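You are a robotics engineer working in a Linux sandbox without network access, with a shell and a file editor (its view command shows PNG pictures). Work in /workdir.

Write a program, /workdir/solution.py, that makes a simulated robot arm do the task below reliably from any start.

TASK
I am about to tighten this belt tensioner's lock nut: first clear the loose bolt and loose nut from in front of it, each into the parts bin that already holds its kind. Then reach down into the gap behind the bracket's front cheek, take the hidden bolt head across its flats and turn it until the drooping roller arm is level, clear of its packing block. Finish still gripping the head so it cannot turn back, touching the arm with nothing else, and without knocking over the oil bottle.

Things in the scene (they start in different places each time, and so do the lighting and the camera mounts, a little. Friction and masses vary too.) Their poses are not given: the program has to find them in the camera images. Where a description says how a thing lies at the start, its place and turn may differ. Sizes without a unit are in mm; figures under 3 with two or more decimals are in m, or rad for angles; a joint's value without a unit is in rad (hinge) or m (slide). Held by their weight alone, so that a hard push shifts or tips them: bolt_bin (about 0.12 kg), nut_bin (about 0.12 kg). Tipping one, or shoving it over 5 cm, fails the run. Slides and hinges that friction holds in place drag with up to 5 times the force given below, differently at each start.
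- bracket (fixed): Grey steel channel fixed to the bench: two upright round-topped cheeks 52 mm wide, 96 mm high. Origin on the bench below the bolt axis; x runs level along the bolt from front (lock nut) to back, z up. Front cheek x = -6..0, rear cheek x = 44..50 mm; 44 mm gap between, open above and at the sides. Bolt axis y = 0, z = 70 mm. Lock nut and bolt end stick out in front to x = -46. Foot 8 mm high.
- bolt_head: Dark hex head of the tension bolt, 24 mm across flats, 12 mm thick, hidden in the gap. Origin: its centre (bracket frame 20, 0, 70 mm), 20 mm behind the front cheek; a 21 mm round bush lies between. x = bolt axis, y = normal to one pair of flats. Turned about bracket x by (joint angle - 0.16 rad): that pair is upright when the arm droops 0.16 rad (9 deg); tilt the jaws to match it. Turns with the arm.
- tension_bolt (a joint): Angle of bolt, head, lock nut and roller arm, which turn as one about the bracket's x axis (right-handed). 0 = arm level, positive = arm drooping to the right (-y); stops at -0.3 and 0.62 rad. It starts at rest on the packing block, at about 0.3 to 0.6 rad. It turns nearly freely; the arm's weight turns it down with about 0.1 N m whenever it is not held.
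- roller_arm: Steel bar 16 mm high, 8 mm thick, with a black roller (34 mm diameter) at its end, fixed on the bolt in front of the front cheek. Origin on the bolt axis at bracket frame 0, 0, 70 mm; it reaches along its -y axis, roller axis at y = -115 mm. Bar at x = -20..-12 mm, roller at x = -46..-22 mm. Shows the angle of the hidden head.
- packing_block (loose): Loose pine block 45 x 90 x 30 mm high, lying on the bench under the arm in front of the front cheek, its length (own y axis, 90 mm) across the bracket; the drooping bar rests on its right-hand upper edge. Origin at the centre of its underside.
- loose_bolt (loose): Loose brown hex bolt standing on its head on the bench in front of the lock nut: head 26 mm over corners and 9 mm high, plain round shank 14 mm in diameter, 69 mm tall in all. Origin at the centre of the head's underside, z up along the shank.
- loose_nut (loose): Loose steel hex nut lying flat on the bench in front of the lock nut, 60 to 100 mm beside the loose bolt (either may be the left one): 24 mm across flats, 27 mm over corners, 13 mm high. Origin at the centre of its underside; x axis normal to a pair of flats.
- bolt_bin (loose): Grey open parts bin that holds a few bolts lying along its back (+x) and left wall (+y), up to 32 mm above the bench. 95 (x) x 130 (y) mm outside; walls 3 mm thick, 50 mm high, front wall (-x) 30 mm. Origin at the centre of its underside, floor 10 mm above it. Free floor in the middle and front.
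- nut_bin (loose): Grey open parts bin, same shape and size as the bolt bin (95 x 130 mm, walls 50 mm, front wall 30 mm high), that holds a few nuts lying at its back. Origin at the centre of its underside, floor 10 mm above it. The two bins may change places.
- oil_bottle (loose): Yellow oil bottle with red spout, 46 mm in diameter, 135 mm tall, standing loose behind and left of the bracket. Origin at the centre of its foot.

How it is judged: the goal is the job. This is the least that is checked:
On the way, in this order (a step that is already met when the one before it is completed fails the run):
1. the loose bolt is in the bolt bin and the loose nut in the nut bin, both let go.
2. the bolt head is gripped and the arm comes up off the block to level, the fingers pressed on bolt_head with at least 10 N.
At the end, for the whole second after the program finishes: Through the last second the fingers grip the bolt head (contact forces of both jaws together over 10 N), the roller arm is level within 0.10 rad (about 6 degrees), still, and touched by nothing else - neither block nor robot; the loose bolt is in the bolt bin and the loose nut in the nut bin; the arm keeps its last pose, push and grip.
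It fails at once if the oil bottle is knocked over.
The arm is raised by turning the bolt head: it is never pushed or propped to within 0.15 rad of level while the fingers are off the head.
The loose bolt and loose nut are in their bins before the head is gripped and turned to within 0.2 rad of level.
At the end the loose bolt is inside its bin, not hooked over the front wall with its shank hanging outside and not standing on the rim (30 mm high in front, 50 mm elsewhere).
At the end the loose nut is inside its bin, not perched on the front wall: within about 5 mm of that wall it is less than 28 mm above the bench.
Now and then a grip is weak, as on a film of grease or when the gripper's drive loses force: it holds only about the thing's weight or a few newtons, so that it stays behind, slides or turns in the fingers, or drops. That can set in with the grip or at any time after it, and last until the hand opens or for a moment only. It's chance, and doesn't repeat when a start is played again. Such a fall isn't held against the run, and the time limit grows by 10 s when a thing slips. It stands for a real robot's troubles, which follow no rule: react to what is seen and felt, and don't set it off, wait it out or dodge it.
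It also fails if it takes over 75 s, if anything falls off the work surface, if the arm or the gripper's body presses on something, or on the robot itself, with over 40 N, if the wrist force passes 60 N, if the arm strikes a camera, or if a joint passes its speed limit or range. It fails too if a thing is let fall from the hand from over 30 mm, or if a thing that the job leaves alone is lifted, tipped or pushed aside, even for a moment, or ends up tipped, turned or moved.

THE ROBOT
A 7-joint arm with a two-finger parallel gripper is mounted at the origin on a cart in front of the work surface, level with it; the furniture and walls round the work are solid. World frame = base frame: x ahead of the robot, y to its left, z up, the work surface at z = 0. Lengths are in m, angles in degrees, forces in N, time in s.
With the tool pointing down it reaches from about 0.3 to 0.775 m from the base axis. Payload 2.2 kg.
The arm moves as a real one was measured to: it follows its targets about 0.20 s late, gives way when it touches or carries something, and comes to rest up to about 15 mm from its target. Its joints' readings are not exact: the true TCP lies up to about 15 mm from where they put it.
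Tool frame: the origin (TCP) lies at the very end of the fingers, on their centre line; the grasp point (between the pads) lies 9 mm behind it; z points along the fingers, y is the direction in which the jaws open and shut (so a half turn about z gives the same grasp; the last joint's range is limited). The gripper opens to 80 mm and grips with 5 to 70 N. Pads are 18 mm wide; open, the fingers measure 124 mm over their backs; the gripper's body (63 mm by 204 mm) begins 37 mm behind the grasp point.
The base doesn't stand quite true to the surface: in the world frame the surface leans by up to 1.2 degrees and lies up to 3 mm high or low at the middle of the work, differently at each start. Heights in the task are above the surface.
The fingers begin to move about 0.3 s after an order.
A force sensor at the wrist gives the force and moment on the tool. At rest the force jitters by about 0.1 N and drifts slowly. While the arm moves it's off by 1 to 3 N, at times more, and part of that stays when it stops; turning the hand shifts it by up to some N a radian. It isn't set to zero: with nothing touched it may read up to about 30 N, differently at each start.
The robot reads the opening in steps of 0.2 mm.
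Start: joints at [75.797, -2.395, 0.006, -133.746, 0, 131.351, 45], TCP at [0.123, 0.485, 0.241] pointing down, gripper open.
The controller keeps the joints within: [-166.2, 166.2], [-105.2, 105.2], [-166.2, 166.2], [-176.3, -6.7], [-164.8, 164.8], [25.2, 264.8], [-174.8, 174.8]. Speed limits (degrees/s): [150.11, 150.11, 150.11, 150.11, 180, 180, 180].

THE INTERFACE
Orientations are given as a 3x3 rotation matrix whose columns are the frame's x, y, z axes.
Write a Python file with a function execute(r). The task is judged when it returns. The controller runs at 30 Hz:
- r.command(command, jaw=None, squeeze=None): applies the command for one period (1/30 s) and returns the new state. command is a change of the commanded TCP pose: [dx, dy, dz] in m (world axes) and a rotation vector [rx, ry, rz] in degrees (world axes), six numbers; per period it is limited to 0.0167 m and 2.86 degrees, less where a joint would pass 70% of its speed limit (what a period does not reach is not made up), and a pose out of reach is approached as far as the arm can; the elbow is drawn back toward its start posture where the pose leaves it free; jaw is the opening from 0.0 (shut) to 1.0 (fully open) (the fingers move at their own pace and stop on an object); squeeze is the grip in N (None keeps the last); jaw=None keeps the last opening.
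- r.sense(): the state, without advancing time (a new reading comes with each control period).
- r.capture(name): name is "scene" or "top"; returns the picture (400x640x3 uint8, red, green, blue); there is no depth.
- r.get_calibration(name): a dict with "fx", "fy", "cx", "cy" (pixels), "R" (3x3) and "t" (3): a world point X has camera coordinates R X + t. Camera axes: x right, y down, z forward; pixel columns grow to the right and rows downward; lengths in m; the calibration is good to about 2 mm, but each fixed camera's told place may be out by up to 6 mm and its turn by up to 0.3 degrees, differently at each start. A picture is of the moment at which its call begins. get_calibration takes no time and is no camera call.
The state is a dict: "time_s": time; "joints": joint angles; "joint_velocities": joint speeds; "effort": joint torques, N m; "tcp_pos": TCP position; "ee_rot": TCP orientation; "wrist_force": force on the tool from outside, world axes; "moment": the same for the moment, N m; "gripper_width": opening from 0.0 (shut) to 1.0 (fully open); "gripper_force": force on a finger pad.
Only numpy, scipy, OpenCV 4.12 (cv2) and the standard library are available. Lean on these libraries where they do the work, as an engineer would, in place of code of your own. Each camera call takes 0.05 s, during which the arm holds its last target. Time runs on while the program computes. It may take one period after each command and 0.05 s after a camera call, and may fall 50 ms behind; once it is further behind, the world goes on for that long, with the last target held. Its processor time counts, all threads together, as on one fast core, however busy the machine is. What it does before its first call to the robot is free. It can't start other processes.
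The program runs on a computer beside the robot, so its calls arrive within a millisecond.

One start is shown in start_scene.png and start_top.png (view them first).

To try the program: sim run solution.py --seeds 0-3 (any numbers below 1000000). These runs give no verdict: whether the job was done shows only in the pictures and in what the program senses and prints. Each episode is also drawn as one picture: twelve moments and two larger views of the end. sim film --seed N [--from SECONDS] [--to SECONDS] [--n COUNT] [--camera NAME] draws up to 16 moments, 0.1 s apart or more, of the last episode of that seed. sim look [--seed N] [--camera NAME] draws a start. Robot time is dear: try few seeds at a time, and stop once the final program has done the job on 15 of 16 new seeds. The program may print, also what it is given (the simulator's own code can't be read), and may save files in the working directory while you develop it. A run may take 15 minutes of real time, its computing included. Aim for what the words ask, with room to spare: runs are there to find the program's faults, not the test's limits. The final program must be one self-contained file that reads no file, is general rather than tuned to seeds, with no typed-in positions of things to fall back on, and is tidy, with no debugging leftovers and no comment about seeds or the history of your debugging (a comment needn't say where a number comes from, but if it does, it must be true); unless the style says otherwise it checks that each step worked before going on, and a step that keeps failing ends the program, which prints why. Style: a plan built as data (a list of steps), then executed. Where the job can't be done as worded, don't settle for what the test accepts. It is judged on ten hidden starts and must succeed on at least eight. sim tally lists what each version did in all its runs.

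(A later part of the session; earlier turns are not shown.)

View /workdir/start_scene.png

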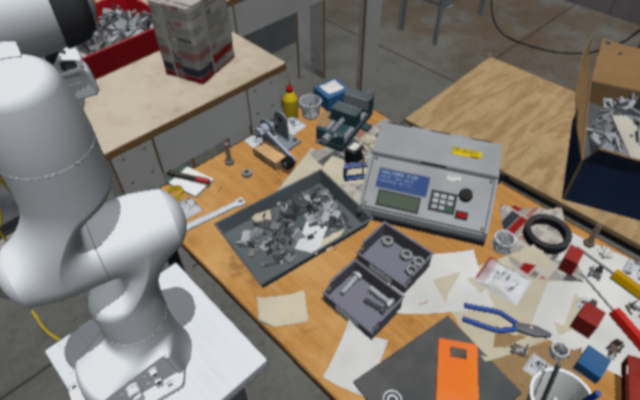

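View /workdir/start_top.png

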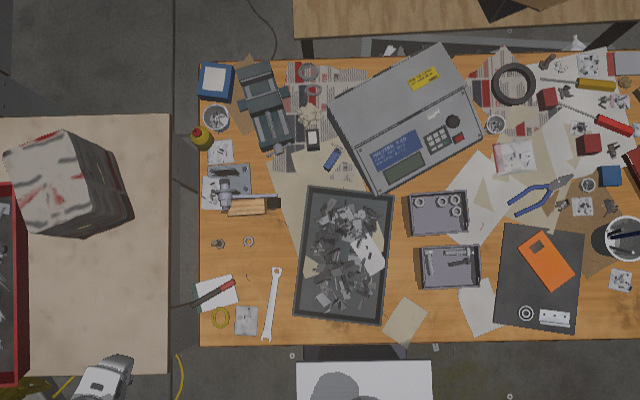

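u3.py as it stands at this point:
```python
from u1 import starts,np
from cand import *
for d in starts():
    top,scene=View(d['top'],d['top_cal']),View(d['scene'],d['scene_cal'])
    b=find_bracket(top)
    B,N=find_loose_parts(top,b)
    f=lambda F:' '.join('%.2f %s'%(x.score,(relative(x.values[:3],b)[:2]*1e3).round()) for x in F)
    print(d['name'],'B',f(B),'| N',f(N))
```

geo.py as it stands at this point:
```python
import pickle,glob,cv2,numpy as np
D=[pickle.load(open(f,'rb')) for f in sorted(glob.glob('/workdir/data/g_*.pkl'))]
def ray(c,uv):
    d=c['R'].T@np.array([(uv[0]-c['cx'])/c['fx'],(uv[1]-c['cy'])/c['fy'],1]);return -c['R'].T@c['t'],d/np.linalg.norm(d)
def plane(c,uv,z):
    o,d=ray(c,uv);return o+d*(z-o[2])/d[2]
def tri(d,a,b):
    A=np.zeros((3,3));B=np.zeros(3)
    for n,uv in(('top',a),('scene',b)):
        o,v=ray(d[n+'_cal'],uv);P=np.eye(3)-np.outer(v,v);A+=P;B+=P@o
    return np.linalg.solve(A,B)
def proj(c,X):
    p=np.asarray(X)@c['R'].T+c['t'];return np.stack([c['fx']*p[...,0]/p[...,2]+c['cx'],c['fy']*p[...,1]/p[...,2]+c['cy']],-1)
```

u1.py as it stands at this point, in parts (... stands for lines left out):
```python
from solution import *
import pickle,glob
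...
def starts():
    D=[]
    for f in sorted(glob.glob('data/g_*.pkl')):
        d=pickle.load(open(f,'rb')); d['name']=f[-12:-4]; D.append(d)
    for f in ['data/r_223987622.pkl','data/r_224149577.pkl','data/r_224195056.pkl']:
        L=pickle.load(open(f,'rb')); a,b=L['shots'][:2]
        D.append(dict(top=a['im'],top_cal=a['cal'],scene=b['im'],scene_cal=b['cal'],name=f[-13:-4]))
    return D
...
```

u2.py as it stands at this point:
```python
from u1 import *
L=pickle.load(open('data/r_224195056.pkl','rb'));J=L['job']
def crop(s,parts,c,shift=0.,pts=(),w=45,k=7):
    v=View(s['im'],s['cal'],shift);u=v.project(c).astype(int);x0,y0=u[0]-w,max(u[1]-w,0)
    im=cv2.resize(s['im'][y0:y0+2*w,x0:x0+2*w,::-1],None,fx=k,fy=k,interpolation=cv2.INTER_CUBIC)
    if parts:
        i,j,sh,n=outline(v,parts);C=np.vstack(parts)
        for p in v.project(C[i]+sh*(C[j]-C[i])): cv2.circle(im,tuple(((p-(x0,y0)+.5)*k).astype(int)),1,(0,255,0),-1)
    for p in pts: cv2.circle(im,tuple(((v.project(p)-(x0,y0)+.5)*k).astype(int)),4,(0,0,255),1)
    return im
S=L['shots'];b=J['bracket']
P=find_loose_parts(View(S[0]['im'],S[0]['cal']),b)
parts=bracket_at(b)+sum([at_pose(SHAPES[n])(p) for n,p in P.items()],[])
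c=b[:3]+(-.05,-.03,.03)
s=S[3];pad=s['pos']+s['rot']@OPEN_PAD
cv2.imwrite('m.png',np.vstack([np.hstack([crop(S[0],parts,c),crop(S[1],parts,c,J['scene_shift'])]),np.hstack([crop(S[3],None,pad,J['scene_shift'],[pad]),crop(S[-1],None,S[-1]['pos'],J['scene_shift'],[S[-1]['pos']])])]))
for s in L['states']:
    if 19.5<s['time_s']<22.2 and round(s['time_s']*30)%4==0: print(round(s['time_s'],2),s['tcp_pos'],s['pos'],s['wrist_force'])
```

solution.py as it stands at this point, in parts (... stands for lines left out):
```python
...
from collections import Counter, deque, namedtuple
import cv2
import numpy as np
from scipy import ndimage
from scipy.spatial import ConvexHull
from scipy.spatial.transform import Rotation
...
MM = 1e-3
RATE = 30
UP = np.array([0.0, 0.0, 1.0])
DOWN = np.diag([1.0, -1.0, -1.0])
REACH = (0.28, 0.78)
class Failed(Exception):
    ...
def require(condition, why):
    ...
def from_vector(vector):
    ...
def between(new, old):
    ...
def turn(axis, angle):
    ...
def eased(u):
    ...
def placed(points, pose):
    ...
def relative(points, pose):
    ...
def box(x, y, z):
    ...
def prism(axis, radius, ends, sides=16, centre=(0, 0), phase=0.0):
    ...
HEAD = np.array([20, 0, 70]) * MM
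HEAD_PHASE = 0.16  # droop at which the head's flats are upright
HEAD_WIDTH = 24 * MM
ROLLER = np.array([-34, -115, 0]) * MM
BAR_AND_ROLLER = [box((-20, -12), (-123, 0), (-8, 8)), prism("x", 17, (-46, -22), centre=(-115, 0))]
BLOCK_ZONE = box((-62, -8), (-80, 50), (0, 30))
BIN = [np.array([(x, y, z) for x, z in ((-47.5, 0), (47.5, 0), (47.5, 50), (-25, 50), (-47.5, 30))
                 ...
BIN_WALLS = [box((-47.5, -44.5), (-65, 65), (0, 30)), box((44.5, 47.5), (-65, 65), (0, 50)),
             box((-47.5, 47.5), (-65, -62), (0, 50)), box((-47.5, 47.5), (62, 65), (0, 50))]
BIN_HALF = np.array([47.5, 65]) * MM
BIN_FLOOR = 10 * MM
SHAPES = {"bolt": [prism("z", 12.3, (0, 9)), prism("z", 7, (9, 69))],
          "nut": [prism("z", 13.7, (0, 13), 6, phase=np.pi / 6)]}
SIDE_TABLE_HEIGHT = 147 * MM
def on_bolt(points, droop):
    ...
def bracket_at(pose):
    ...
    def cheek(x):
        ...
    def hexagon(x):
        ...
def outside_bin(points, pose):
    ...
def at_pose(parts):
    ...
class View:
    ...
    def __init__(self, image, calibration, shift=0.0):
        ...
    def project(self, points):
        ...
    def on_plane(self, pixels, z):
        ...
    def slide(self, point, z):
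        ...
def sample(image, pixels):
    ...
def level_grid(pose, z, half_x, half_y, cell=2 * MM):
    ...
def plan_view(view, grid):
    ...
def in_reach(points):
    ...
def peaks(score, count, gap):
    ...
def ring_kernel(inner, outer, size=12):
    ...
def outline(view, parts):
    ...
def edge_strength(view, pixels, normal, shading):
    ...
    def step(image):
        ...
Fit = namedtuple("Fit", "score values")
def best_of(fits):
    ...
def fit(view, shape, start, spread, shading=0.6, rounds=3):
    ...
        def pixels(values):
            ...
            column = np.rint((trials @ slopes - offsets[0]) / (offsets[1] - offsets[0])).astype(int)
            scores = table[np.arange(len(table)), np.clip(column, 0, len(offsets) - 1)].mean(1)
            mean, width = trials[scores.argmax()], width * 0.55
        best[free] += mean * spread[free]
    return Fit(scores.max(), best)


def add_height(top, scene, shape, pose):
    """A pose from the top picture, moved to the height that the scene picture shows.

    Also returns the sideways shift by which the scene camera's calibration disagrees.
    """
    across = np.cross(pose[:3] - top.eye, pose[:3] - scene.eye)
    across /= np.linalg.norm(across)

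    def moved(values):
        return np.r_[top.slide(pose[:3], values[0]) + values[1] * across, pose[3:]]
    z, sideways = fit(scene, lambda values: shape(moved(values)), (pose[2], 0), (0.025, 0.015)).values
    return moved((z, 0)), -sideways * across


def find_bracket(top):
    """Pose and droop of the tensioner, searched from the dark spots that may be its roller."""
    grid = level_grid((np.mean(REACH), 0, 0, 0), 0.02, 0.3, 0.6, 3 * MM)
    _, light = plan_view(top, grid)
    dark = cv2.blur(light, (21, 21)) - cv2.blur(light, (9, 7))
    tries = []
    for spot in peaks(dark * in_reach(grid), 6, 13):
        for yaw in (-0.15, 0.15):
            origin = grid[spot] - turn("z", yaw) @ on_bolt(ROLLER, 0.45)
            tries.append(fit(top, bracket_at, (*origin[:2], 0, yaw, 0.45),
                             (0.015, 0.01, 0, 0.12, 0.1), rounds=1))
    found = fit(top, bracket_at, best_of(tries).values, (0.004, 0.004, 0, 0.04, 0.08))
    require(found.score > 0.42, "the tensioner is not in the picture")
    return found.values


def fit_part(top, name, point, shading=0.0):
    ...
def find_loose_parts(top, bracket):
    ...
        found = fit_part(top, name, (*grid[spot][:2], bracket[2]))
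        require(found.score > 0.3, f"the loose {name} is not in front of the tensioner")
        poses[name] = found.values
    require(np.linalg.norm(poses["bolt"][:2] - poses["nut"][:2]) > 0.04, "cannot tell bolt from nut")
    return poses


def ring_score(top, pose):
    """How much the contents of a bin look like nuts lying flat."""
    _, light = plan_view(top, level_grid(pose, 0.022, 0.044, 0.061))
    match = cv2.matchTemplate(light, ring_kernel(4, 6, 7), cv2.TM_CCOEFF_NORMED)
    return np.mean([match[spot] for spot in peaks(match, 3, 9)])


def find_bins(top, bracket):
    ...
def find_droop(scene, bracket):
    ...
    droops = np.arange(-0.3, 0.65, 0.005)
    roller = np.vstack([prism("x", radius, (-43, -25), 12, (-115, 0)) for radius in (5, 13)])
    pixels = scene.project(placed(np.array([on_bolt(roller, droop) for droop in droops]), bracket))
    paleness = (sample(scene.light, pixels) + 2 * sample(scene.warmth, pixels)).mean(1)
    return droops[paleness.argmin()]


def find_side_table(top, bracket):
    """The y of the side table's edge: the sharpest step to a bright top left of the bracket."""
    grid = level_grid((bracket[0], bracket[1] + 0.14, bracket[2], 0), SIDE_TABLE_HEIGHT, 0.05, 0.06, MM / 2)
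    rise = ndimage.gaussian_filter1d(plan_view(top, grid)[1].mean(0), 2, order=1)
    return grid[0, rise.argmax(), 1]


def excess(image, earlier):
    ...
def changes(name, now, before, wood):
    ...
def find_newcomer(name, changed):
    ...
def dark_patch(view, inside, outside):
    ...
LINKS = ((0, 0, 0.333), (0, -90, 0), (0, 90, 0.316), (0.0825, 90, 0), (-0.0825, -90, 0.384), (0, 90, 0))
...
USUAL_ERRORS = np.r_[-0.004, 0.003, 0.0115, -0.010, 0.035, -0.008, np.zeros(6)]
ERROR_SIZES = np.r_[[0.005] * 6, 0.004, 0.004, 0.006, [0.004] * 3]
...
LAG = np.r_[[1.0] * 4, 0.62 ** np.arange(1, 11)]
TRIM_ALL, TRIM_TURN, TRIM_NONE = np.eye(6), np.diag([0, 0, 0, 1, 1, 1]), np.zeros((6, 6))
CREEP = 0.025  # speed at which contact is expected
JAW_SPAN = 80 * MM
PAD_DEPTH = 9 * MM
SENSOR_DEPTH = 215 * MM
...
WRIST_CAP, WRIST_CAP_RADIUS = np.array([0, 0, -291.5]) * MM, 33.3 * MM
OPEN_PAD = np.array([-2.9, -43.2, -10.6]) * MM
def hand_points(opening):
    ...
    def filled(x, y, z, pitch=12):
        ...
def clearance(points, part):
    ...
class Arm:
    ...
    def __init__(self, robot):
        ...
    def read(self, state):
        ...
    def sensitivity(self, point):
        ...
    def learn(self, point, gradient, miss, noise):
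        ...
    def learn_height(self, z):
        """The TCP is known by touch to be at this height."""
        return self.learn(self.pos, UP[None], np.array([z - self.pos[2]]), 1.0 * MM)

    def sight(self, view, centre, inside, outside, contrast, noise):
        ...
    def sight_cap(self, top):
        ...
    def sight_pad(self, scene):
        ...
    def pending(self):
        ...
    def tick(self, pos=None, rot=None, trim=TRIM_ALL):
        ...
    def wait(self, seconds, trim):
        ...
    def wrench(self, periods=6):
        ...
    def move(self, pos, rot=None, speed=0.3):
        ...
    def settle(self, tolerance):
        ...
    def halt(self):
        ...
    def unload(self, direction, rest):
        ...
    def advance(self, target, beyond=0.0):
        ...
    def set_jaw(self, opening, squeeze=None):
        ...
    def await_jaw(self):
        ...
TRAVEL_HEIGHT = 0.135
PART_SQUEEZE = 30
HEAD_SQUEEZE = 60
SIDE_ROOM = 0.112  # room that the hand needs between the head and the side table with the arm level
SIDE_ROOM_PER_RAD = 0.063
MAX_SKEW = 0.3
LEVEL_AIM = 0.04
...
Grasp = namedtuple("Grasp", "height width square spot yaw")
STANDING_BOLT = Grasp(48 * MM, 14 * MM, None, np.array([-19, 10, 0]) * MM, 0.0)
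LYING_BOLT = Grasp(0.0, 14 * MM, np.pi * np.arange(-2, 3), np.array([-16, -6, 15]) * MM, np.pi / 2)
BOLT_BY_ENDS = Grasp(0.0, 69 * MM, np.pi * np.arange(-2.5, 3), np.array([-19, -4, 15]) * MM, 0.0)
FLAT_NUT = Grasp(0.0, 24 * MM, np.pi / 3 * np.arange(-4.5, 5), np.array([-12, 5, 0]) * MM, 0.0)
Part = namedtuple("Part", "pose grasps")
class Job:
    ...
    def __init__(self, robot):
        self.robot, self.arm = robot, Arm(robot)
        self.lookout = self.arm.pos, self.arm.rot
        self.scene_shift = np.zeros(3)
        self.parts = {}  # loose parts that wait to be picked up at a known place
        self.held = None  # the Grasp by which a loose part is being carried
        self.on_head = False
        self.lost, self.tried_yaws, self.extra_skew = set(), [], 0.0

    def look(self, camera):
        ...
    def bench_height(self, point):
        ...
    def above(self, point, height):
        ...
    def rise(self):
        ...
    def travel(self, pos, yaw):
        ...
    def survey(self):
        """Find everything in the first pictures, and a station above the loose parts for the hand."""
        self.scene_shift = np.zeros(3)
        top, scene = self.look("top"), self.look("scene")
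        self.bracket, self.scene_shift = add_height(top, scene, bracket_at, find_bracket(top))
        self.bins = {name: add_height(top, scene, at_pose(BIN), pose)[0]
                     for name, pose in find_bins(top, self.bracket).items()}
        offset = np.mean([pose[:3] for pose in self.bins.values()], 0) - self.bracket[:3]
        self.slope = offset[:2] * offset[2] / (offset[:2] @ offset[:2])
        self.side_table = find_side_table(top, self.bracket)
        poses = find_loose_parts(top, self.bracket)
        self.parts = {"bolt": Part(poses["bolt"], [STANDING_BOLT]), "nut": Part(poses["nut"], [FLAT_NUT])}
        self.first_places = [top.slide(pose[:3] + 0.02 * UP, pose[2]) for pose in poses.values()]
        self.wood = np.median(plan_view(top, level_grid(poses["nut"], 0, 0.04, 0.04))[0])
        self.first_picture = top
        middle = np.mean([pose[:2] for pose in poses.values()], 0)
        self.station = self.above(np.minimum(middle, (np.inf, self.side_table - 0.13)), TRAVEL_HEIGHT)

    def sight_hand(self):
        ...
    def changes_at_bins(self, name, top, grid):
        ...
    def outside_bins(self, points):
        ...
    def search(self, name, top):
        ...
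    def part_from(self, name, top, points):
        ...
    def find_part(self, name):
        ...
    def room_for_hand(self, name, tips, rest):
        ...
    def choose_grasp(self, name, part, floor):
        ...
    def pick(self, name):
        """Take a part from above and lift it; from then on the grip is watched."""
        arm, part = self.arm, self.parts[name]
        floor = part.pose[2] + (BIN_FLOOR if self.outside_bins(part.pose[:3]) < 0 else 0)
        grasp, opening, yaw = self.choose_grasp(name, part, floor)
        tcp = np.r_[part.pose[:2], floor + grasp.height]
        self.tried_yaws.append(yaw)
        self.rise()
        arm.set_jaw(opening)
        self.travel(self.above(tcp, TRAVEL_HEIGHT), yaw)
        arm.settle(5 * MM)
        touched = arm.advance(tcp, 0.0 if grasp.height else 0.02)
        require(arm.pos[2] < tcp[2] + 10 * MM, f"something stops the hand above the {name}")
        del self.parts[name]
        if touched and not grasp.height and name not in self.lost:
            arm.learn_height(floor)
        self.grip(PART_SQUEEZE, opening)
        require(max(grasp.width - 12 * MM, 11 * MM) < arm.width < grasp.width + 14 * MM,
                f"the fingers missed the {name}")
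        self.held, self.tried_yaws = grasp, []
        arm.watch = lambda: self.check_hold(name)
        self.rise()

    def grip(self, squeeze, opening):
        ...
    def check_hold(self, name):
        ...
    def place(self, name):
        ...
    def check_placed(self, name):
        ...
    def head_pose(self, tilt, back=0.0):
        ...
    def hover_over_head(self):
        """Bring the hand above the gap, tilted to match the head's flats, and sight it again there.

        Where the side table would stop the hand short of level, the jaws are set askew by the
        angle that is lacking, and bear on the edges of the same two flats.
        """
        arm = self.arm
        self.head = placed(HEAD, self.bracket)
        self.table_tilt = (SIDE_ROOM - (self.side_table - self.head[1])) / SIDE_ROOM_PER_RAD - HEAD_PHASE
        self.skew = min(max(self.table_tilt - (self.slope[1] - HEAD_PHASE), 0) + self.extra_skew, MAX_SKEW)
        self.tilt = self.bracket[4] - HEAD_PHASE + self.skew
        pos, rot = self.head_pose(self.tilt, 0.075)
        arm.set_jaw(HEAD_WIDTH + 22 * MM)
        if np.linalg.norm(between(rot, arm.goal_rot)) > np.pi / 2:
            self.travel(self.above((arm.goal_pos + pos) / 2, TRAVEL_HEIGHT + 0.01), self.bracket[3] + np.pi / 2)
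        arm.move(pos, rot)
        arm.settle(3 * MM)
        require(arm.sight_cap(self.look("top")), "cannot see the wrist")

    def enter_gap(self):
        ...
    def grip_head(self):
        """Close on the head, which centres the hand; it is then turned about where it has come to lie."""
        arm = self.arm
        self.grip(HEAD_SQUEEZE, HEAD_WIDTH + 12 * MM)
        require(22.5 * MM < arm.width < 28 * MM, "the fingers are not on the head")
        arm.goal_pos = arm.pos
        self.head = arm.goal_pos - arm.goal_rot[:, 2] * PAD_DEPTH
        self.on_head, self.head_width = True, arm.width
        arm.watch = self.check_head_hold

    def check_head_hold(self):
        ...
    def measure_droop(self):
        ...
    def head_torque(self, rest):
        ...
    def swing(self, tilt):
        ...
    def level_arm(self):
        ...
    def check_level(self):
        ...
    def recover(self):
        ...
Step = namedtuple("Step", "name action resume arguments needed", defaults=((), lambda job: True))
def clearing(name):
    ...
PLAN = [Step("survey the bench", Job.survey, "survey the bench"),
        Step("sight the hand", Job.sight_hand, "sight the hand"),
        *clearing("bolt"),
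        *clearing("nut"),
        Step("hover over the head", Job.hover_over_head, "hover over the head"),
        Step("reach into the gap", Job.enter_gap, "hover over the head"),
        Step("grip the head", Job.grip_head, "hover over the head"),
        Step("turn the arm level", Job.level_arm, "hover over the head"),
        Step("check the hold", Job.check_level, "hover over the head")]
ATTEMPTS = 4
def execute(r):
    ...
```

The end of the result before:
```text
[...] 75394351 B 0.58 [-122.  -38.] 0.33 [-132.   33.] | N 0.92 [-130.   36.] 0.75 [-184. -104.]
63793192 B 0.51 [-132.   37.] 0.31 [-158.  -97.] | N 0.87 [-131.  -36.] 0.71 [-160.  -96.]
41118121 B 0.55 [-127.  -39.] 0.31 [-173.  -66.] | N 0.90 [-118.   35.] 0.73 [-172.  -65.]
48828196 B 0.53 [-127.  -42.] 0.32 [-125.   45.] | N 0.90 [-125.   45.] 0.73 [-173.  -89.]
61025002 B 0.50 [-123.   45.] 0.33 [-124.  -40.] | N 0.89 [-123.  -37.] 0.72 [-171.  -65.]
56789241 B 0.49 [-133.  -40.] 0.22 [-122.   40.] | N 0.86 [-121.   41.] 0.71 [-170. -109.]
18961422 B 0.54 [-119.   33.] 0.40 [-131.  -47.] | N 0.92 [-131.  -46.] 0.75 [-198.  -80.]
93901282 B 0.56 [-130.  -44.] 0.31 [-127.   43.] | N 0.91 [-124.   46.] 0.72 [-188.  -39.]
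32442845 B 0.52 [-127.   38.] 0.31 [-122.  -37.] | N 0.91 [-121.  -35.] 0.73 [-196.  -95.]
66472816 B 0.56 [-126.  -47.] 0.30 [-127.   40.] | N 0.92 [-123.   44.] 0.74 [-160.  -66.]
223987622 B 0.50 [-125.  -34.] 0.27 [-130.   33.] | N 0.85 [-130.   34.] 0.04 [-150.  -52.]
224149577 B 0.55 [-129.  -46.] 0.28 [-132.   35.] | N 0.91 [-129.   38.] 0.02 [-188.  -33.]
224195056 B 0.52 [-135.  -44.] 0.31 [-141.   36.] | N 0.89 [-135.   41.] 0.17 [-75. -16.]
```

```bash
cd /workdir && python3 - <<'E'
s=open('cand.py').read()
a=s.index('    bolts, nuts = (');b=s.index('def ring_score(')
s=s[:a]+'''    bolts, nuts = ([fit_part(top, name, (*grid[spot][:2], bracket[2]))
                    for spot in peaks(score - 2 * crowded, 2, 9)]
                   for name, score in (("bolt", np.minimum(core, rim)), ("nut", rim - core)))
    pairs = [Fit(bolt.score + nut.score, (bolt.values, nut.values)) for bolt in bolts for nut in nuts
             if min(bolt.score, nut.score) > 0.3 and 0.05 < np.hypot(*(bolt.values - nut.values)[:2]) < 0.115]
    require(pairs, "the loose bolt and nut are not in front of the tensioner")
    return best_of(pairs).values


'''+s[b:]
open('cand.py','w').write(s)
E
cat > u3.py <<'E'
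from u1 import starts,np
from cand import *
R=[]
for d in starts():
    top,scene=View(d['top'],d['top_cal']),View(d['scene'],d['scene_cal'])
    b=find_bracket(top)
    B,N=find_loose_parts(top,b)
    T=[(bracket_at,b),(at_pose(SHAPES['bolt']),B),(at_pose(SHAPES['nut']),N)]
    zs=[add_height(top,scene,t)[0][0][2]*1e3 for t in ([T[0]],[T[1]],[T[2]],T[1:],T)]
    (b2,B2,N2),sh=add_height(top,scene,T)
    sc=View(d['scene'],d['scene_cal'],sh)
    dr=[b[4],find_droop(top,b2),find_droop(sc,b2)]
    b3=b2.copy();b3[4]=dr[2]
    b3=fit(top,bracket_at,b3,(.003,.003,0,.03,0)).values
    print(d['name'],np.round(zs,1),np.round(dr,3),((b3-b2)[:4]*1e3).round(1))
E
python3 u3.py
```

```text
88353713 [0.6 3.8 1.5 2.5 1.2] [0.456 0.41  0.44 ] [-0.1  0.3  0.  -3.4]
55935884 [7.9 6.4 6.1 5.8 7.8] [0.492 0.435 0.48 ] [-0.   0.4  0.   3. ]
04184065 [ 0.8  0.7 -1.4 -0.3  0.1] [0.416 0.38  0.405] [-0.1  0.   0.  -2.3]
26823565 [3.  0.4 2.9 2.4 3. ] [0.492 0.455 0.5  ] [ 0.2  0.2  0.  -0.5]
08845171 [5.3 5.2 4.2 4.4 5.2] [0.454 0.41  0.43 ] [-0.5  2.1  0.   6. ]
95316402 [6.7 5.6 5.8 5.7 6.1] [0.458 0.41  0.4  ] [  0.2   1.4   0.  -12.7]
16198486 [10.8 13.  15.  14.7 11.5] [0.45  0.425 0.44 ] [-0.   0.1  0.   0.4]
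99704213 [7.3 6.3 4.7 6.5 6.6] [0.458 0.42  0.435] [-0.3  0.4  0.  -3.9]
56460039 [3.4 5.5 1.6 3.7 2.9] [0.495 0.45  0.515] [-0.1 -0.1  0.   3.7]
19413049 [ 1.4  0.7 -0.1  0.1  0.9] [0.505 0.445 0.465] [ 0.1  0.5  0.  -9.6]
44898291 [12.6 12.3 14.2 13.6 12.5] [0.438 0.36  0.38 ] [-0.4  0.9  0.  -9.6]
77286012 [-3.8 -6.9 -9.1 -6.8 -4.2] [0.508 0.445 0.47 ] [ 0.2  0.3  0.  -5.3]
68754564 [ -3.5  -9.4  -9.8 -10.1  -4.9] [0.431 0.365 0.4  ] [-0.2  0.2  0.  -2.4]
76632341 [-0.8 -0.5 -0.6  0.5 -0.7] [0.484 0.445 0.505] [-0.1 -0.4  0.   4.5]
90189690 [4.9 2.3 2.9 3.1 4.3] [0.463 0.41  0.43 ] [ 0.2  0.4  0.  -8.7]
84862917 [-0.8  0.2  2.1  0.7  0.8] [0.431 0.46  0.43 ] [ 0.   0.2  0.  -1.6]
45107179 [9.4 9.5 8.7 9.3 9.4] [0.416 0.4   0.4  ] [-0.2  0.2  0.   3.8]
84021111 [13.1 15.2 12.5 13.4 13.2] [0.403 0.365 0.4  ] [  1.1   0.6   0.  -10.4]
63619882 [ 1.  -0.4 -3.8 -2.2 -0.6] [0.466 0.325 0.465] [-0.   0.2  0.   0.7]
41789757 [-10.   -8.  -12.9 -10.7 -10.3] [0.502 0.5   0.515] [ 0.  -0.7  0.  -1. ]
15590218 [-9.6 -7.8 -9.9 -9.3 -9.5] [0.452 0.395 0.44 ] [ 0.3  0.1  0.  -4.5]
19522440 [10.3 12.5  9.7 10.4 10.3] [0.417 0.385 0.41 ] [-0.   0.3  0.   0.4]
04596536 [-0.9 -1.7 -1.9 -1.6 -0.7] [0.491 0.455 0.455] [ 0.3  0.4  0.  -8. ]
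59912190 [ 1.4  2.4 -1.7 -0.2  0.7] [0.463 0.46  0.47 ] [ 0.1  0.3  0.  -2.2]
05494168 [4.5 2.5 5.5 3.1 4. ] [0.414 0.44  0.41 ] [-0.2  0.2  0.  -1.4]
96044896 [ 2.5  0.8 -1.3 -0.2  1.2] [0.439 0.405 0.43 ] [ 0.1  0.1  0.  -3.7]
24384313 [7.3 5.6 4.9 5.5 6.4] [0.396 0.345 0.335] [-0.4  0.5  0.  -6.3]
35559769 [ 6.8 12.5 10.  11.2  9.1] [0.424 0.395 0.46 ] [-0.1  0.   0.   8.5]
33753794 [11.4 12.9 11.6 11.8 11. ] [0.495 0.47  0.48 ] [-0.4  0.6  0.  -2.3]
92990136 [11.  14.  11.6 11.6 10.9] [0.474 0.445 0.455] [-0.5  0.4  0.   2.8]
15091734 [-4.9 -5.1 -6.  -5.5 -4.6] [0.511 0.47  0.505] [ 0.  -0.1  0.   0.3]
25984258 [-4.4 -3.8 -4.4 -4.2 -4.2] [0.513 0.52  0.495] [-0.1  0.2  0.  -2.8]
51218946 [-3.1 -4.5 -6.2 -5.4 -4.2] [0.418 0.395 0.415] [ 0.1  0.3  0.  -0.6]
50567756 [13.  16.8 14.9 15.6 14.1] [0.433 0.43  0.445] [-0.9  0.1  0.  -3.2]
19907181 [-2.5  0.5 -1.1 -0.7 -1.9] [0.471 0.455 0.485] [-0.2 -0.2  0.   3.2]
20203851 [5.8 7.7 8.8 9.  7. ] [0.374 0.365 0.37 ] [-0.2  0.   0.   3.2]
11843747 [3.3 3.5 2.7 3.8 3.3] [0.421 0.415 0.41 ] [-0.2  0.6  0.  -3.8]
61545123 [0.9 0.8 0.8 0.2 1.3] [0.487 0.41  0.485] [ 0.2 -0.   0.  -2.5]
89457482 [8.3 8.8 6.7 8.8 9. ] [0.431 0.375 0.38 ] [-0.1  0.2  0.  -2.3]
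53428226 [-5.3 -4.7 -6.9 -5.6 -5.6] [0.543 0.505 0.51 ] [-0.  -0.1  0.  -3. ]
65368875 [11.7 -1.2 10.2 10.5 11.9] [0.409 0.415 0.4  ] [-0.1  0.6  0.  -2.1]
92488643 [4.4 2.8 1.3 2.4 4. ] [0.492 0.455 0.45 ] [-0.3  0.5  0.  -3.9]
98960574 [ 9.4 11.6  7.6  8.8  9.5] [0.512 0.5   0.49 ] [-0.1  0.1  0.  -1.7]
32763322 [-10.1  -9.6 -10.2 -10.5  -9.9] [0.406 0.405 0.405] [0. 0. 0. 2.]
61577736 [ -9.3  -8.5 -10.   -8.8  -8.9] [0.473 0.41  0.475] [ 0.3 -0.4  0.  -2.2]
95243244 [2.8 4.5 2.5 3.5 3.3] [0.497 0.445 0.475] [ 0.   0.4  0.  -4.8]
16767039 [11.8 15.6 13.5 14.1 11.7] [0.42 0.39 0.39] [-0.5  0.1  0.  -2.7]
95229894 [1.1 4.  0.4 2.  1.6] [0.436 0.405 0.42 ] [-0.1 -0.1  0.   1.5]
39592765 [-1.1  0.  -1.8 -0.6 -1.6] [0.389 0.4   0.425] [ 0.2 -0.4  0.   5.8]
42973427 [ 7.1 10.   7.1  7.5  7.2] [0.518 0.485 0.49 ] [-0.7  0.3  0.  -2.3]
75394351 [7.7 5.7 4.9 5.5 7.7] [0.448 0.405 0.4  ] [ -0.3   1.    0.  -17.3]
63793192 [-1.   0.6 -1.1 -0.6 -0.7] [0.455 0.435 0.415] [ 0.   0.2  0.  -6. ]
41118121 [5.9 2.7 2.3 2.7 4.2] [0.505 0.48  0.475] [-0.3  0.4  0.  -1. ]
48828196 [ 0.9 -0.2  0.3 -0.7  0.6] [0.497 0.465 0.49 ] [-0.  -0.   0.  -1.6]
61025002 [24.4 28.6 23.8 25.7 24.9] [0.489 0.465 0.44 ] [ 0.4  1.1  0.  -8.6]
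56789241 [-7.  -5.1 -6.8 -5.4 -6.4] [0.382 0.28  0.41 ] [ 0.2 -0.1  0.   3.1]
18961422 [12.2 13.6 11.1 12.2 11.9] [0.461 0.425 0.475] [ 0.4  0.5  0.  -0.9]
93901282 [3.3 0.6 1.8 1.1 3.4] [0.39  0.37  0.365] [-0.1  0.5  0.  -5. ]
32442845 [19.9 22.2 18.9 20.3 20.9] [0.483 0.46  0.48 ] [-0.1  0.3  0.  -0.9]
66472816 [-4.3 -5.2 -8.8 -6.6 -5.9] [0.426 0.395 0.395] [-0.   0.2  0.  -5.4]
223987622 [-1.5 -5.6 -4.7 -5.6 -2.9] [0.46 0.41 0.47] [ 0.3 -0.   0.   2.4]
224149577 [-1.7 -5.6 -4.9 -5.  -2.5] [0.403 0.36  0.4  ] [-0.1 -0.   0.   1.1]
224195056 [19.2 10.6 12.4 11.5 15.7] [0.568 0.42  0.395] [ -0.6   0.8   0.  -16.9]
```

```bash
cd /workdir && python3 - <<'E'
s=open('cand.py').read()
def rep(a,b):
    global s
    assert s.count(a)==1,a
    s=s.replace(a,b)
a=s.index('def add_height(');b=s.index('def find_bracket(')
s=s[:a]+'''def at_height(top, pose, z):
    """A pose from the top picture, moved along its line of sight to the height z."""
    return np.r_[top.slide(pose[:3], z), pose[3:]]


def find_height(top, scene, things):
    """The height at which the scene picture shows neighbouring things, given as pairs of shape and pose.

    Also returns the sideways shift by which the scene camera's calibration disagrees.
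    """
    middle = np.mean([pose[:3] for _, pose in things], 0)
    across = np.cross(middle - top.eye, middle - scene.eye)
    across /= np.linalg.norm(across)

    def parts(values):
        return [part + values[1] * across for shape, pose in things for part in shape(at_height(top, pose, values[0]))]
    z, sideways = best_of(fit(scene, parts, (middle[2] + step, 0), (0.02, 0.015)) for step in (-0.012, 0.012)).values
    return z, -sideways * across


'''+s[b:]
rep('''    require(pairs, "the loose bolt and nut are not in front of the tensioner")
    return best_of(pairs).values
''','''    require(pairs, "the loose bolt and nut are not in front of the tensioner")
    return dict(zip(("bolt", "nut"), best_of(pairs).values))
''')
rep('''def find_side_table(''','''def find_work(top, scene):
    """Poses of the tensioner and of the loose parts, and the scene camera's shift.

    The top picture shows the droop only roughly, and a wrong droop spoils the height. So the height
    is first taken from the loose parts alone, and the droop from the scene picture.
    """
    bracket = find_bracket(top)
    poses = find_loose_parts(top, bracket)
    loose = [(at_pose(SHAPES[name]), pose) for name, pose in poses.items()]
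    things = loose
    for _ in range(2):
        z, shift = find_height(top, scene, things)
        bracket = at_height(top, bracket, z)
        bracket[4] = find_droop(scene, bracket - np.r_[shift, 0, 0])
        bracket = fit(top, bracket_at, bracket, (0.003, 0.003, 0, 0.03, 0)).values
        things = [(bracket_at, bracket), *loose]
    return bracket, {name: fit_part(top, name, top.slide(pose[:3], z)).values for name, pose in poses.items()}, shift


def find_side_table(''')
rep('''        self.bracket, self.scene_shift = add_height(top, scene, bracket_at, find_bracket(top))
        self.bins = {name: add_height(top, scene, at_pose(BIN), pose)[0]
''','''        self.bracket, poses, self.scene_shift = find_work(top, scene)
        self.bins = {name: at_height(top, pose, find_height(top, scene, [(at_pose(BIN), pose)])[0])
''')
rep('''        poses = find_loose_parts(top, self.bracket)
        self.parts''','''        self.parts''')
rep('''        """The TCP is known by touch to be at this height."""
''','''        """The TCP is known by touch to be on a surface that was seen, roughly, at this height."""
        self.covariance[8, 8] += (3 * MM) ** 2
''')
rep("0.0 if grasp.height else 0.02)","0.0 if grasp.height else 0.03)")
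rep("self.lost, self.tried_yaws, self.extra_skew = set(), [], 0.0","self.lost, self.tried_yaws = set(), []\n        self.extra_skew = self.extra_depth = 0.0  # corrections for the next try at the head")
rep("self.head = placed(HEAD, self.bracket)\n","self.head = placed(HEAD, self.bracket) - self.extra_depth * UP\n")
rep('''        require(22.5 * MM < arm.width < 28 * MM, "the fingers are not on the head")
''','''        if arm.width < HEAD_WIDTH - 1.5 * MM:
            self.extra_depth += 5 * MM
            raise Failed("the fingers closed above the head's flats")
        require(arm.width < HEAD_WIDTH + 4 * MM, "the fingers are not on the head's flats")
''')
open('solution.py','w').write(s)
E
awk 'length>118{print FILENAME": "FNR": "length}' solution.py
cat > u4.py <<'E'
import pickle,glob,time
from solution import *
np.set_printoptions(precision=3,suppress=True,linewidth=200)
D=[pickle.load(open(f,'rb')) for f in sorted(glob.glob('data/g_*.pkl'))]
for f in ['data/r_223987622.pkl','data/r_224149577.pkl','data/r_224195056.pkl']:
    L=pickle.load(open(f,'rb')); a,b=L['shots'][:2]
    D.append(dict(top=a['im'],top_cal=a['cal'],scene=b['im'],scene_cal=b['cal'],state=a['state']))
class R:
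    def __init__(s,d): s.d=d
    def sense(s): return s.d['state']
    def capture(s,n): return s.d[n]
    def get_calibration(s,n): return s.d[n+'_cal']
def crop(d,cam,v,parts,c,w,h,k):
    u=v.project(c).astype(int);x0,y0=u[0]-w,max(u[1]-h,0)
    im=cv2.resize(d[cam][y0:y0+2*h,x0:x0+2*w,::-1],None,fx=k,fy=k,interpolation=cv2.INTER_CUBIC)
    i,j,sh,n=outline(v,parts);C=np.vstack(parts)
    for p in v.project(C[i]+sh*(C[j]-C[i]))[::2]: cv2.circle(im,tuple(((p-(x0,y0)+.5)*k).astype(int)),0,(0,255,0),-1)
    return im
T=[];Bn=[]
for n,d in enumerate(D):
    j=Job(R(d));t=time.process_time()
    try: j.survey()
    except Failed as e: print(n,'FAILED',e); continue
    t=time.process_time()-t
    top=j.look('top');sc=j.look('scene')
    rings=[ring_score(top,j.bins[k]) for k in('bolt','nut')]
    print(n,'%.2f'%t,j.bracket,'binz',np.array([p[2]*1e3 for p in j.bins.values()]).round(1),'slope %.3f'%j.slope[1],'gap %.3f table %.3f'%(j.side_table-placed(HEAD,j.bracket)[1],j.side_table),'rings',np.array(rings))
    parts=bracket_at(j.bracket)+sum([at_pose(SHAPES[k])(p.pose) for k,p in j.parts.items()],[])
    c=j.bracket[:3]+(-.05,-.03,.03)
    T.append(crop(d,'scene',sc,parts,c,50,42,3))
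    im=crop(d,'top',top,[at_pose(BIN)(j.bins['bolt'])[0]],j.bins['bolt'][:3],42,35,2);Bn.append(im)
def mont(T,c):
    T=T+[T[0]*0]*(-len(T)%c);return np.vstack([np.hstack(T[i:i+c]) for i in range(0,len(T),c)])
cv2.imwrite('m.png',mont(T[:33],6));cv2.imwrite('m2.png',mont(T[33:],6));cv2.imwrite('m3.png',mont(Bn,9))
E
python3 u4.py
```

View /workdir/m2.png

View /workdir/m3.png

```text
solution.py: 271: 119
0 0.96 [0.541 0.322 0.001 0.115 0.435] binz [4.4 2.2] slope -0.004 gap 0.103 table 0.428 rings [0.353 0.645]
1 0.96 [ 0.531  0.287  0.007 -0.143  0.475] binz [0.3 0.3] slope 0.013 gap 0.136 table 0.420 rings [0.314 0.646]
2 0.94 [ 0.553  0.299 -0.     0.112  0.4  ] binz [2.1 2.4] slope -0.004 gap 0.115 table 0.416 rings [0.296 0.411]
3 0.95 [ 0.551  0.321  0.003 -0.015  0.515] binz [-1.3 -2.8] slope 0.009 gap 0.101 table 0.422 rings [0.313 0.529]
4 0.95 [0.532 0.29  0.004 0.011 0.42 ] binz [-0.  -1.5] slope 0.008 gap 0.127 table 0.417 rings [0.295 0.559]
5 0.96 [0.561 0.289 0.005 0.007 0.385] binz [9.  8.6] slope -0.007 gap 0.131 table 0.420 rings [0.355 0.544]
6 0.97 [ 0.541  0.275  0.013 -0.026  0.46 ] binz [14.1 18.7] slope -0.007 gap 0.142 table 0.416 rings [0.32  0.562]
7 0.97 [0.536 0.291 0.006 0.192 0.425] binz [12.8 10.1] slope -0.010 gap 0.123 table 0.418 rings [0.305 0.497]
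8 1.00 [ 0.527  0.286  0.003 -0.121  0.525] binz [-5.8 -5.5] slope 0.017 gap 0.137 table 0.420 rings [0.322 0.625]
9 1.02 [0.58  0.276 0.    0.126 0.445] binz [2.7 2.5] slope -0.005 gap 0.144 table 0.423 rings [0.307 0.522]
10 0.99 [ 0.557  0.274  0.012 -0.035  0.365] binz [9.3 8.4] slope 0.006 gap 0.146 table 0.420 rings [0.325 0.524]
11 0.97 [ 0.508  0.283 -0.006 -0.135  0.44 ] binz [0.1 1.8] slope -0.013 gap 0.141 table 0.421 rings [0.303 0.708]
12 0.97 [ 0.536  0.308 -0.007 -0.03   0.365] binz [ 2.5 -2.1] slope -0.014 gap 0.121 table 0.428 rings [0.298 0.573]
13 0.99 [ 0.578  0.305 -0.    -0.019  0.51 ] binz [-2.5 -0.5] slope 0.003 gap 0.119 table 0.423 rings [0.322 0.59 ]
14 0.99 [0.559 0.29  0.004 0.09  0.415] binz [7.3 5.2] slope -0.005 gap 0.135 table 0.427 rings [0.348 0.526]
15 1.00 [0.555 0.296 0.    0.001 0.43 ] binz [-12.4 -11.2] slope 0.023 gap 0.128 table 0.424 rings [0.313 0.505]
16 1.00 [0.537 0.287 0.009 0.05  0.4  ] binz [7.  4.5] slope 0.007 gap 0.133 table 0.420 rings [0.306 0.538]
17 0.97 [0.545 0.29  0.012 0.028 0.4  ] binz [23.7 18.6] slope -0.016 gap 0.123 table 0.414 rings [0.348 0.604]
18 0.97 [ 0.53   0.328 -0.001  0.015  0.46 ] binz [-4.2 -8.3] slope 0.009 gap 0.097 table 0.426 rings [0.31  0.474]
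19 0.96 [ 0.542  0.315 -0.01  -0.06   0.52 ] binz [-16.6 -15.6] slope 0.012 gap 0.116 table 0.430 rings [0.319 0.599]
20 0.95 [ 0.536  0.3   -0.01   0.161  0.435] binz [-3.9 -5.5] slope -0.009 gap 0.119 table 0.422 rings [0.309 0.648]
21 0.92 [0.539 0.284 0.011 0.022 0.405] binz [17.8 14.6] slope -0.011 gap 0.130 table 0.414 rings [0.308 0.463]
22 0.93 [ 0.57   0.3   -0.002 -0.104  0.435] binz [3.6 2.9] slope -0.010 gap 0.133 table 0.431 rings [0.323 0.663]
23 0.94 [0.546 0.293 0.001 0.054 0.475] binz [-3.7 -3.7] slope 0.009 gap 0.128 table 0.422 rings [0.298 0.441]
24 0.96 [ 0.548  0.278  0.004 -0.131  0.395] binz [-1.4  0.8] slope 0.008 gap 0.141 table 0.416 rings [0.319 0.532]
25 0.96 [0.527 0.303 0.001 0.082 0.425] binz [0.6 1.2] slope 0.000 gap 0.112 table 0.417 rings [0.35  0.617]
26 0.94 [0.537 0.305 0.005 0.024 0.29 ] binz [8.1 6.5] slope -0.005 gap 0.115 table 0.420 rings [0.34  0.701]
27 0.93 [0.526 0.3   0.011 0.035 0.475] binz [13.2 10.4] slope -0.002 gap 0.117 table 0.417 rings [0.35  0.666]
28 0.94 [ 0.547  0.281  0.011 -0.043  0.465] binz [18.2 14.2] slope -0.011 gap 0.132 table 0.412 rings [0.317 0.66 ]
29 0.99 [0.559 0.286 0.011 0.036 0.46 ] binz [6.3 7. ] slope 0.008 gap 0.130 table 0.417 rings [0.315 0.499]
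30 0.93 [ 0.558  0.298 -0.005  0.108  0.505] binz [-2.9 -5.6] slope -0.002 gap 0.125 table 0.425 rings [0.302 0.611]
31 0.93 [ 0.545  0.306 -0.005  0.123  0.485] binz [-0.8 -2.7] slope -0.005 gap 0.110 table 0.418 rings [0.325 0.728]
32 0.92 [ 0.552  0.315 -0.004  0.153  0.415] binz [ 1.6 -2. ] slope -0.007 gap 0.104 table 0.422 rings [0.344 0.511]
33 0.94 [0.535 0.29  0.017 0.043 0.455] binz [21.8 20.1] slope -0.008 gap 0.115 table 0.406 rings [0.321 0.443]
34 0.92 [ 0.531  0.282 -0.001  0.157  0.485] binz [-0.5  0.7] slope -0.003 gap 0.133 table 0.418 rings [0.307 0.553]
35 0.92 [0.574 0.263 0.007 0.151 0.37 ] binz [13.1 11.6] slope -0.010 gap 0.154 table 0.421 rings [0.324 0.55 ]
36 0.93 [0.563 0.313 0.003 0.161 0.4  ] binz [6.7 5.9] slope -0.005 gap 0.110 table 0.427 rings [0.306 0.611]
37 0.94 [0.55  0.329 0.001 0.056 0.47 ] binz [1.5 4.5] slope -0.004 gap 0.100 table 0.430 rings [0.307 0.633]
38 0.91 [0.576 0.288 0.008 0.094 0.375] binz [22.6 18.4] slope -0.023 gap 0.130 table 0.420 rings [0.354 0.645]
39 0.91 [ 0.546  0.28  -0.005  0.136  0.505] binz [ -9.  -10.4] slope 0.008 gap 0.142 table 0.424 rings [0.347 0.581]
40 0.91 [0.552 0.313 0.01  0.122 0.39 ] binz [12.5  9.8] slope -0.001 gap 0.101 table 0.416 rings [0.335 0.539]
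41 0.92 [0.548 0.296 0.002 0.124 0.435] binz [ 7.2 10.2] slope -0.012 gap 0.126 table 0.424 rings [0.305 0.608]
42 0.91 [0.573 0.269 0.009 0.177 0.485] binz [-2.  -0.9] slope 0.020 gap 0.146 table 0.418 rings [0.308 0.619]
43 0.92 [ 0.571  0.302 -0.01  -0.057  0.4  ] binz [-7.9 -8.1] slope -0.003 gap 0.131 table 0.432 rings [0.325 0.598]
44 0.96 [ 0.546  0.324 -0.009 -0.043  0.475] binz [0.3 1.1] slope -0.017 gap 0.103 table 0.427 rings [0.311 0.508]
45 0.92 [ 0.547  0.275  0.003 -0.062  0.455] binz [3.8 5.7] slope -0.004 gap 0.148 table 0.422 rings [0.307 0.644]
46 0.91 [0.574 0.298 0.013 0.213 0.39 ] binz [11.4 10.5] slope 0.003 gap 0.113 table 0.415 rings [0.34  0.591]
47 0.92 [0.536 0.292 0.001 0.103 0.42 ] binz [1.4 1.4] slope -0.000 gap 0.123 table 0.417 rings [0.313 0.608]
48 0.92 [0.53  0.321 0.001 0.124 0.455] binz [1.2 2.1] slope -0.001 gap 0.098 table 0.421 rings [0.304 0.555]
49 0.92 [0.536 0.303 0.007 0.319 0.485] binz [4.7 6.2] slope 0.004 gap 0.114 table 0.423 rings [0.339 0.676]
50 0.95 [ 0.55   0.292  0.007 -0.101  0.375] binz [17.5 13. ] slope -0.016 gap 0.130 table 0.420 rings [0.315 0.514]
51 0.95 [ 0.556  0.301 -0.001  0.071  0.415] binz [7.6 7.2] slope -0.014 gap 0.116 table 0.418 rings [0.352 0.539]
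52 0.94 [0.525 0.293 0.003 0.142 0.465] binz [ 3.2 -0.9] slope 0.004 gap 0.127 table 0.422 rings [0.337 0.604]
53 0.96 [0.527 0.308 0.001 0.066 0.49 ] binz [-8.7 -8.5] slope 0.017 gap 0.119 table 0.428 rings [0.352 0.698]
54 0.96 [ 0.553  0.294  0.023 -0.072  0.435] binz [18.2 19.1] slope 0.009 gap 0.117 table 0.409 rings [0.324 0.674]
55 0.95 [ 0.532  0.324 -0.005  0.07   0.44 ] binz [ -7.4 -10.7] slope 0.007 gap 0.101 table 0.426 rings [0.306 0.469]
56 0.92 [0.548 0.306 0.012 0.163 0.48 ] binz [3.9 6.2] slope 0.012 gap 0.105 table 0.414 rings [0.322 0.489]
57 0.93 [0.538 0.275 0.001 0.152 0.335] binz [8.2 6.2] slope -0.012 gap 0.146 table 0.424 rings [0.334 0.588]
58 0.94 [0.539 0.308 0.02  0.064 0.475] binz [14.9 15. ] slope 0.010 gap 0.107 table 0.416 rings [0.326 0.492]
59 0.94 [ 0.554  0.3   -0.007  0.109  0.385] binz [ 7.7 10.1] slope -0.029 gap 0.116 table 0.418 rings [0.309 0.569]
60 0.94 [ 0.534  0.329 -0.003 -0.017  0.47 ] binz [-10.8 -11.7] slope 0.014 gap 0.098 table 0.426 rings [0.321 0.505]
61 0.98 [ 0.557  0.329 -0.003  0.005  0.38 ] binz [-4.7 -3.1] slope 0.001 gap 0.101 table 0.431 rings [0.318 0.558]
62 0.95 [0.575 0.256 0.013 0.028 0.36 ] binz [11.2  7.9] slope 0.007 gap 0.155 table 0.412 rings [0.296 0.676]
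```

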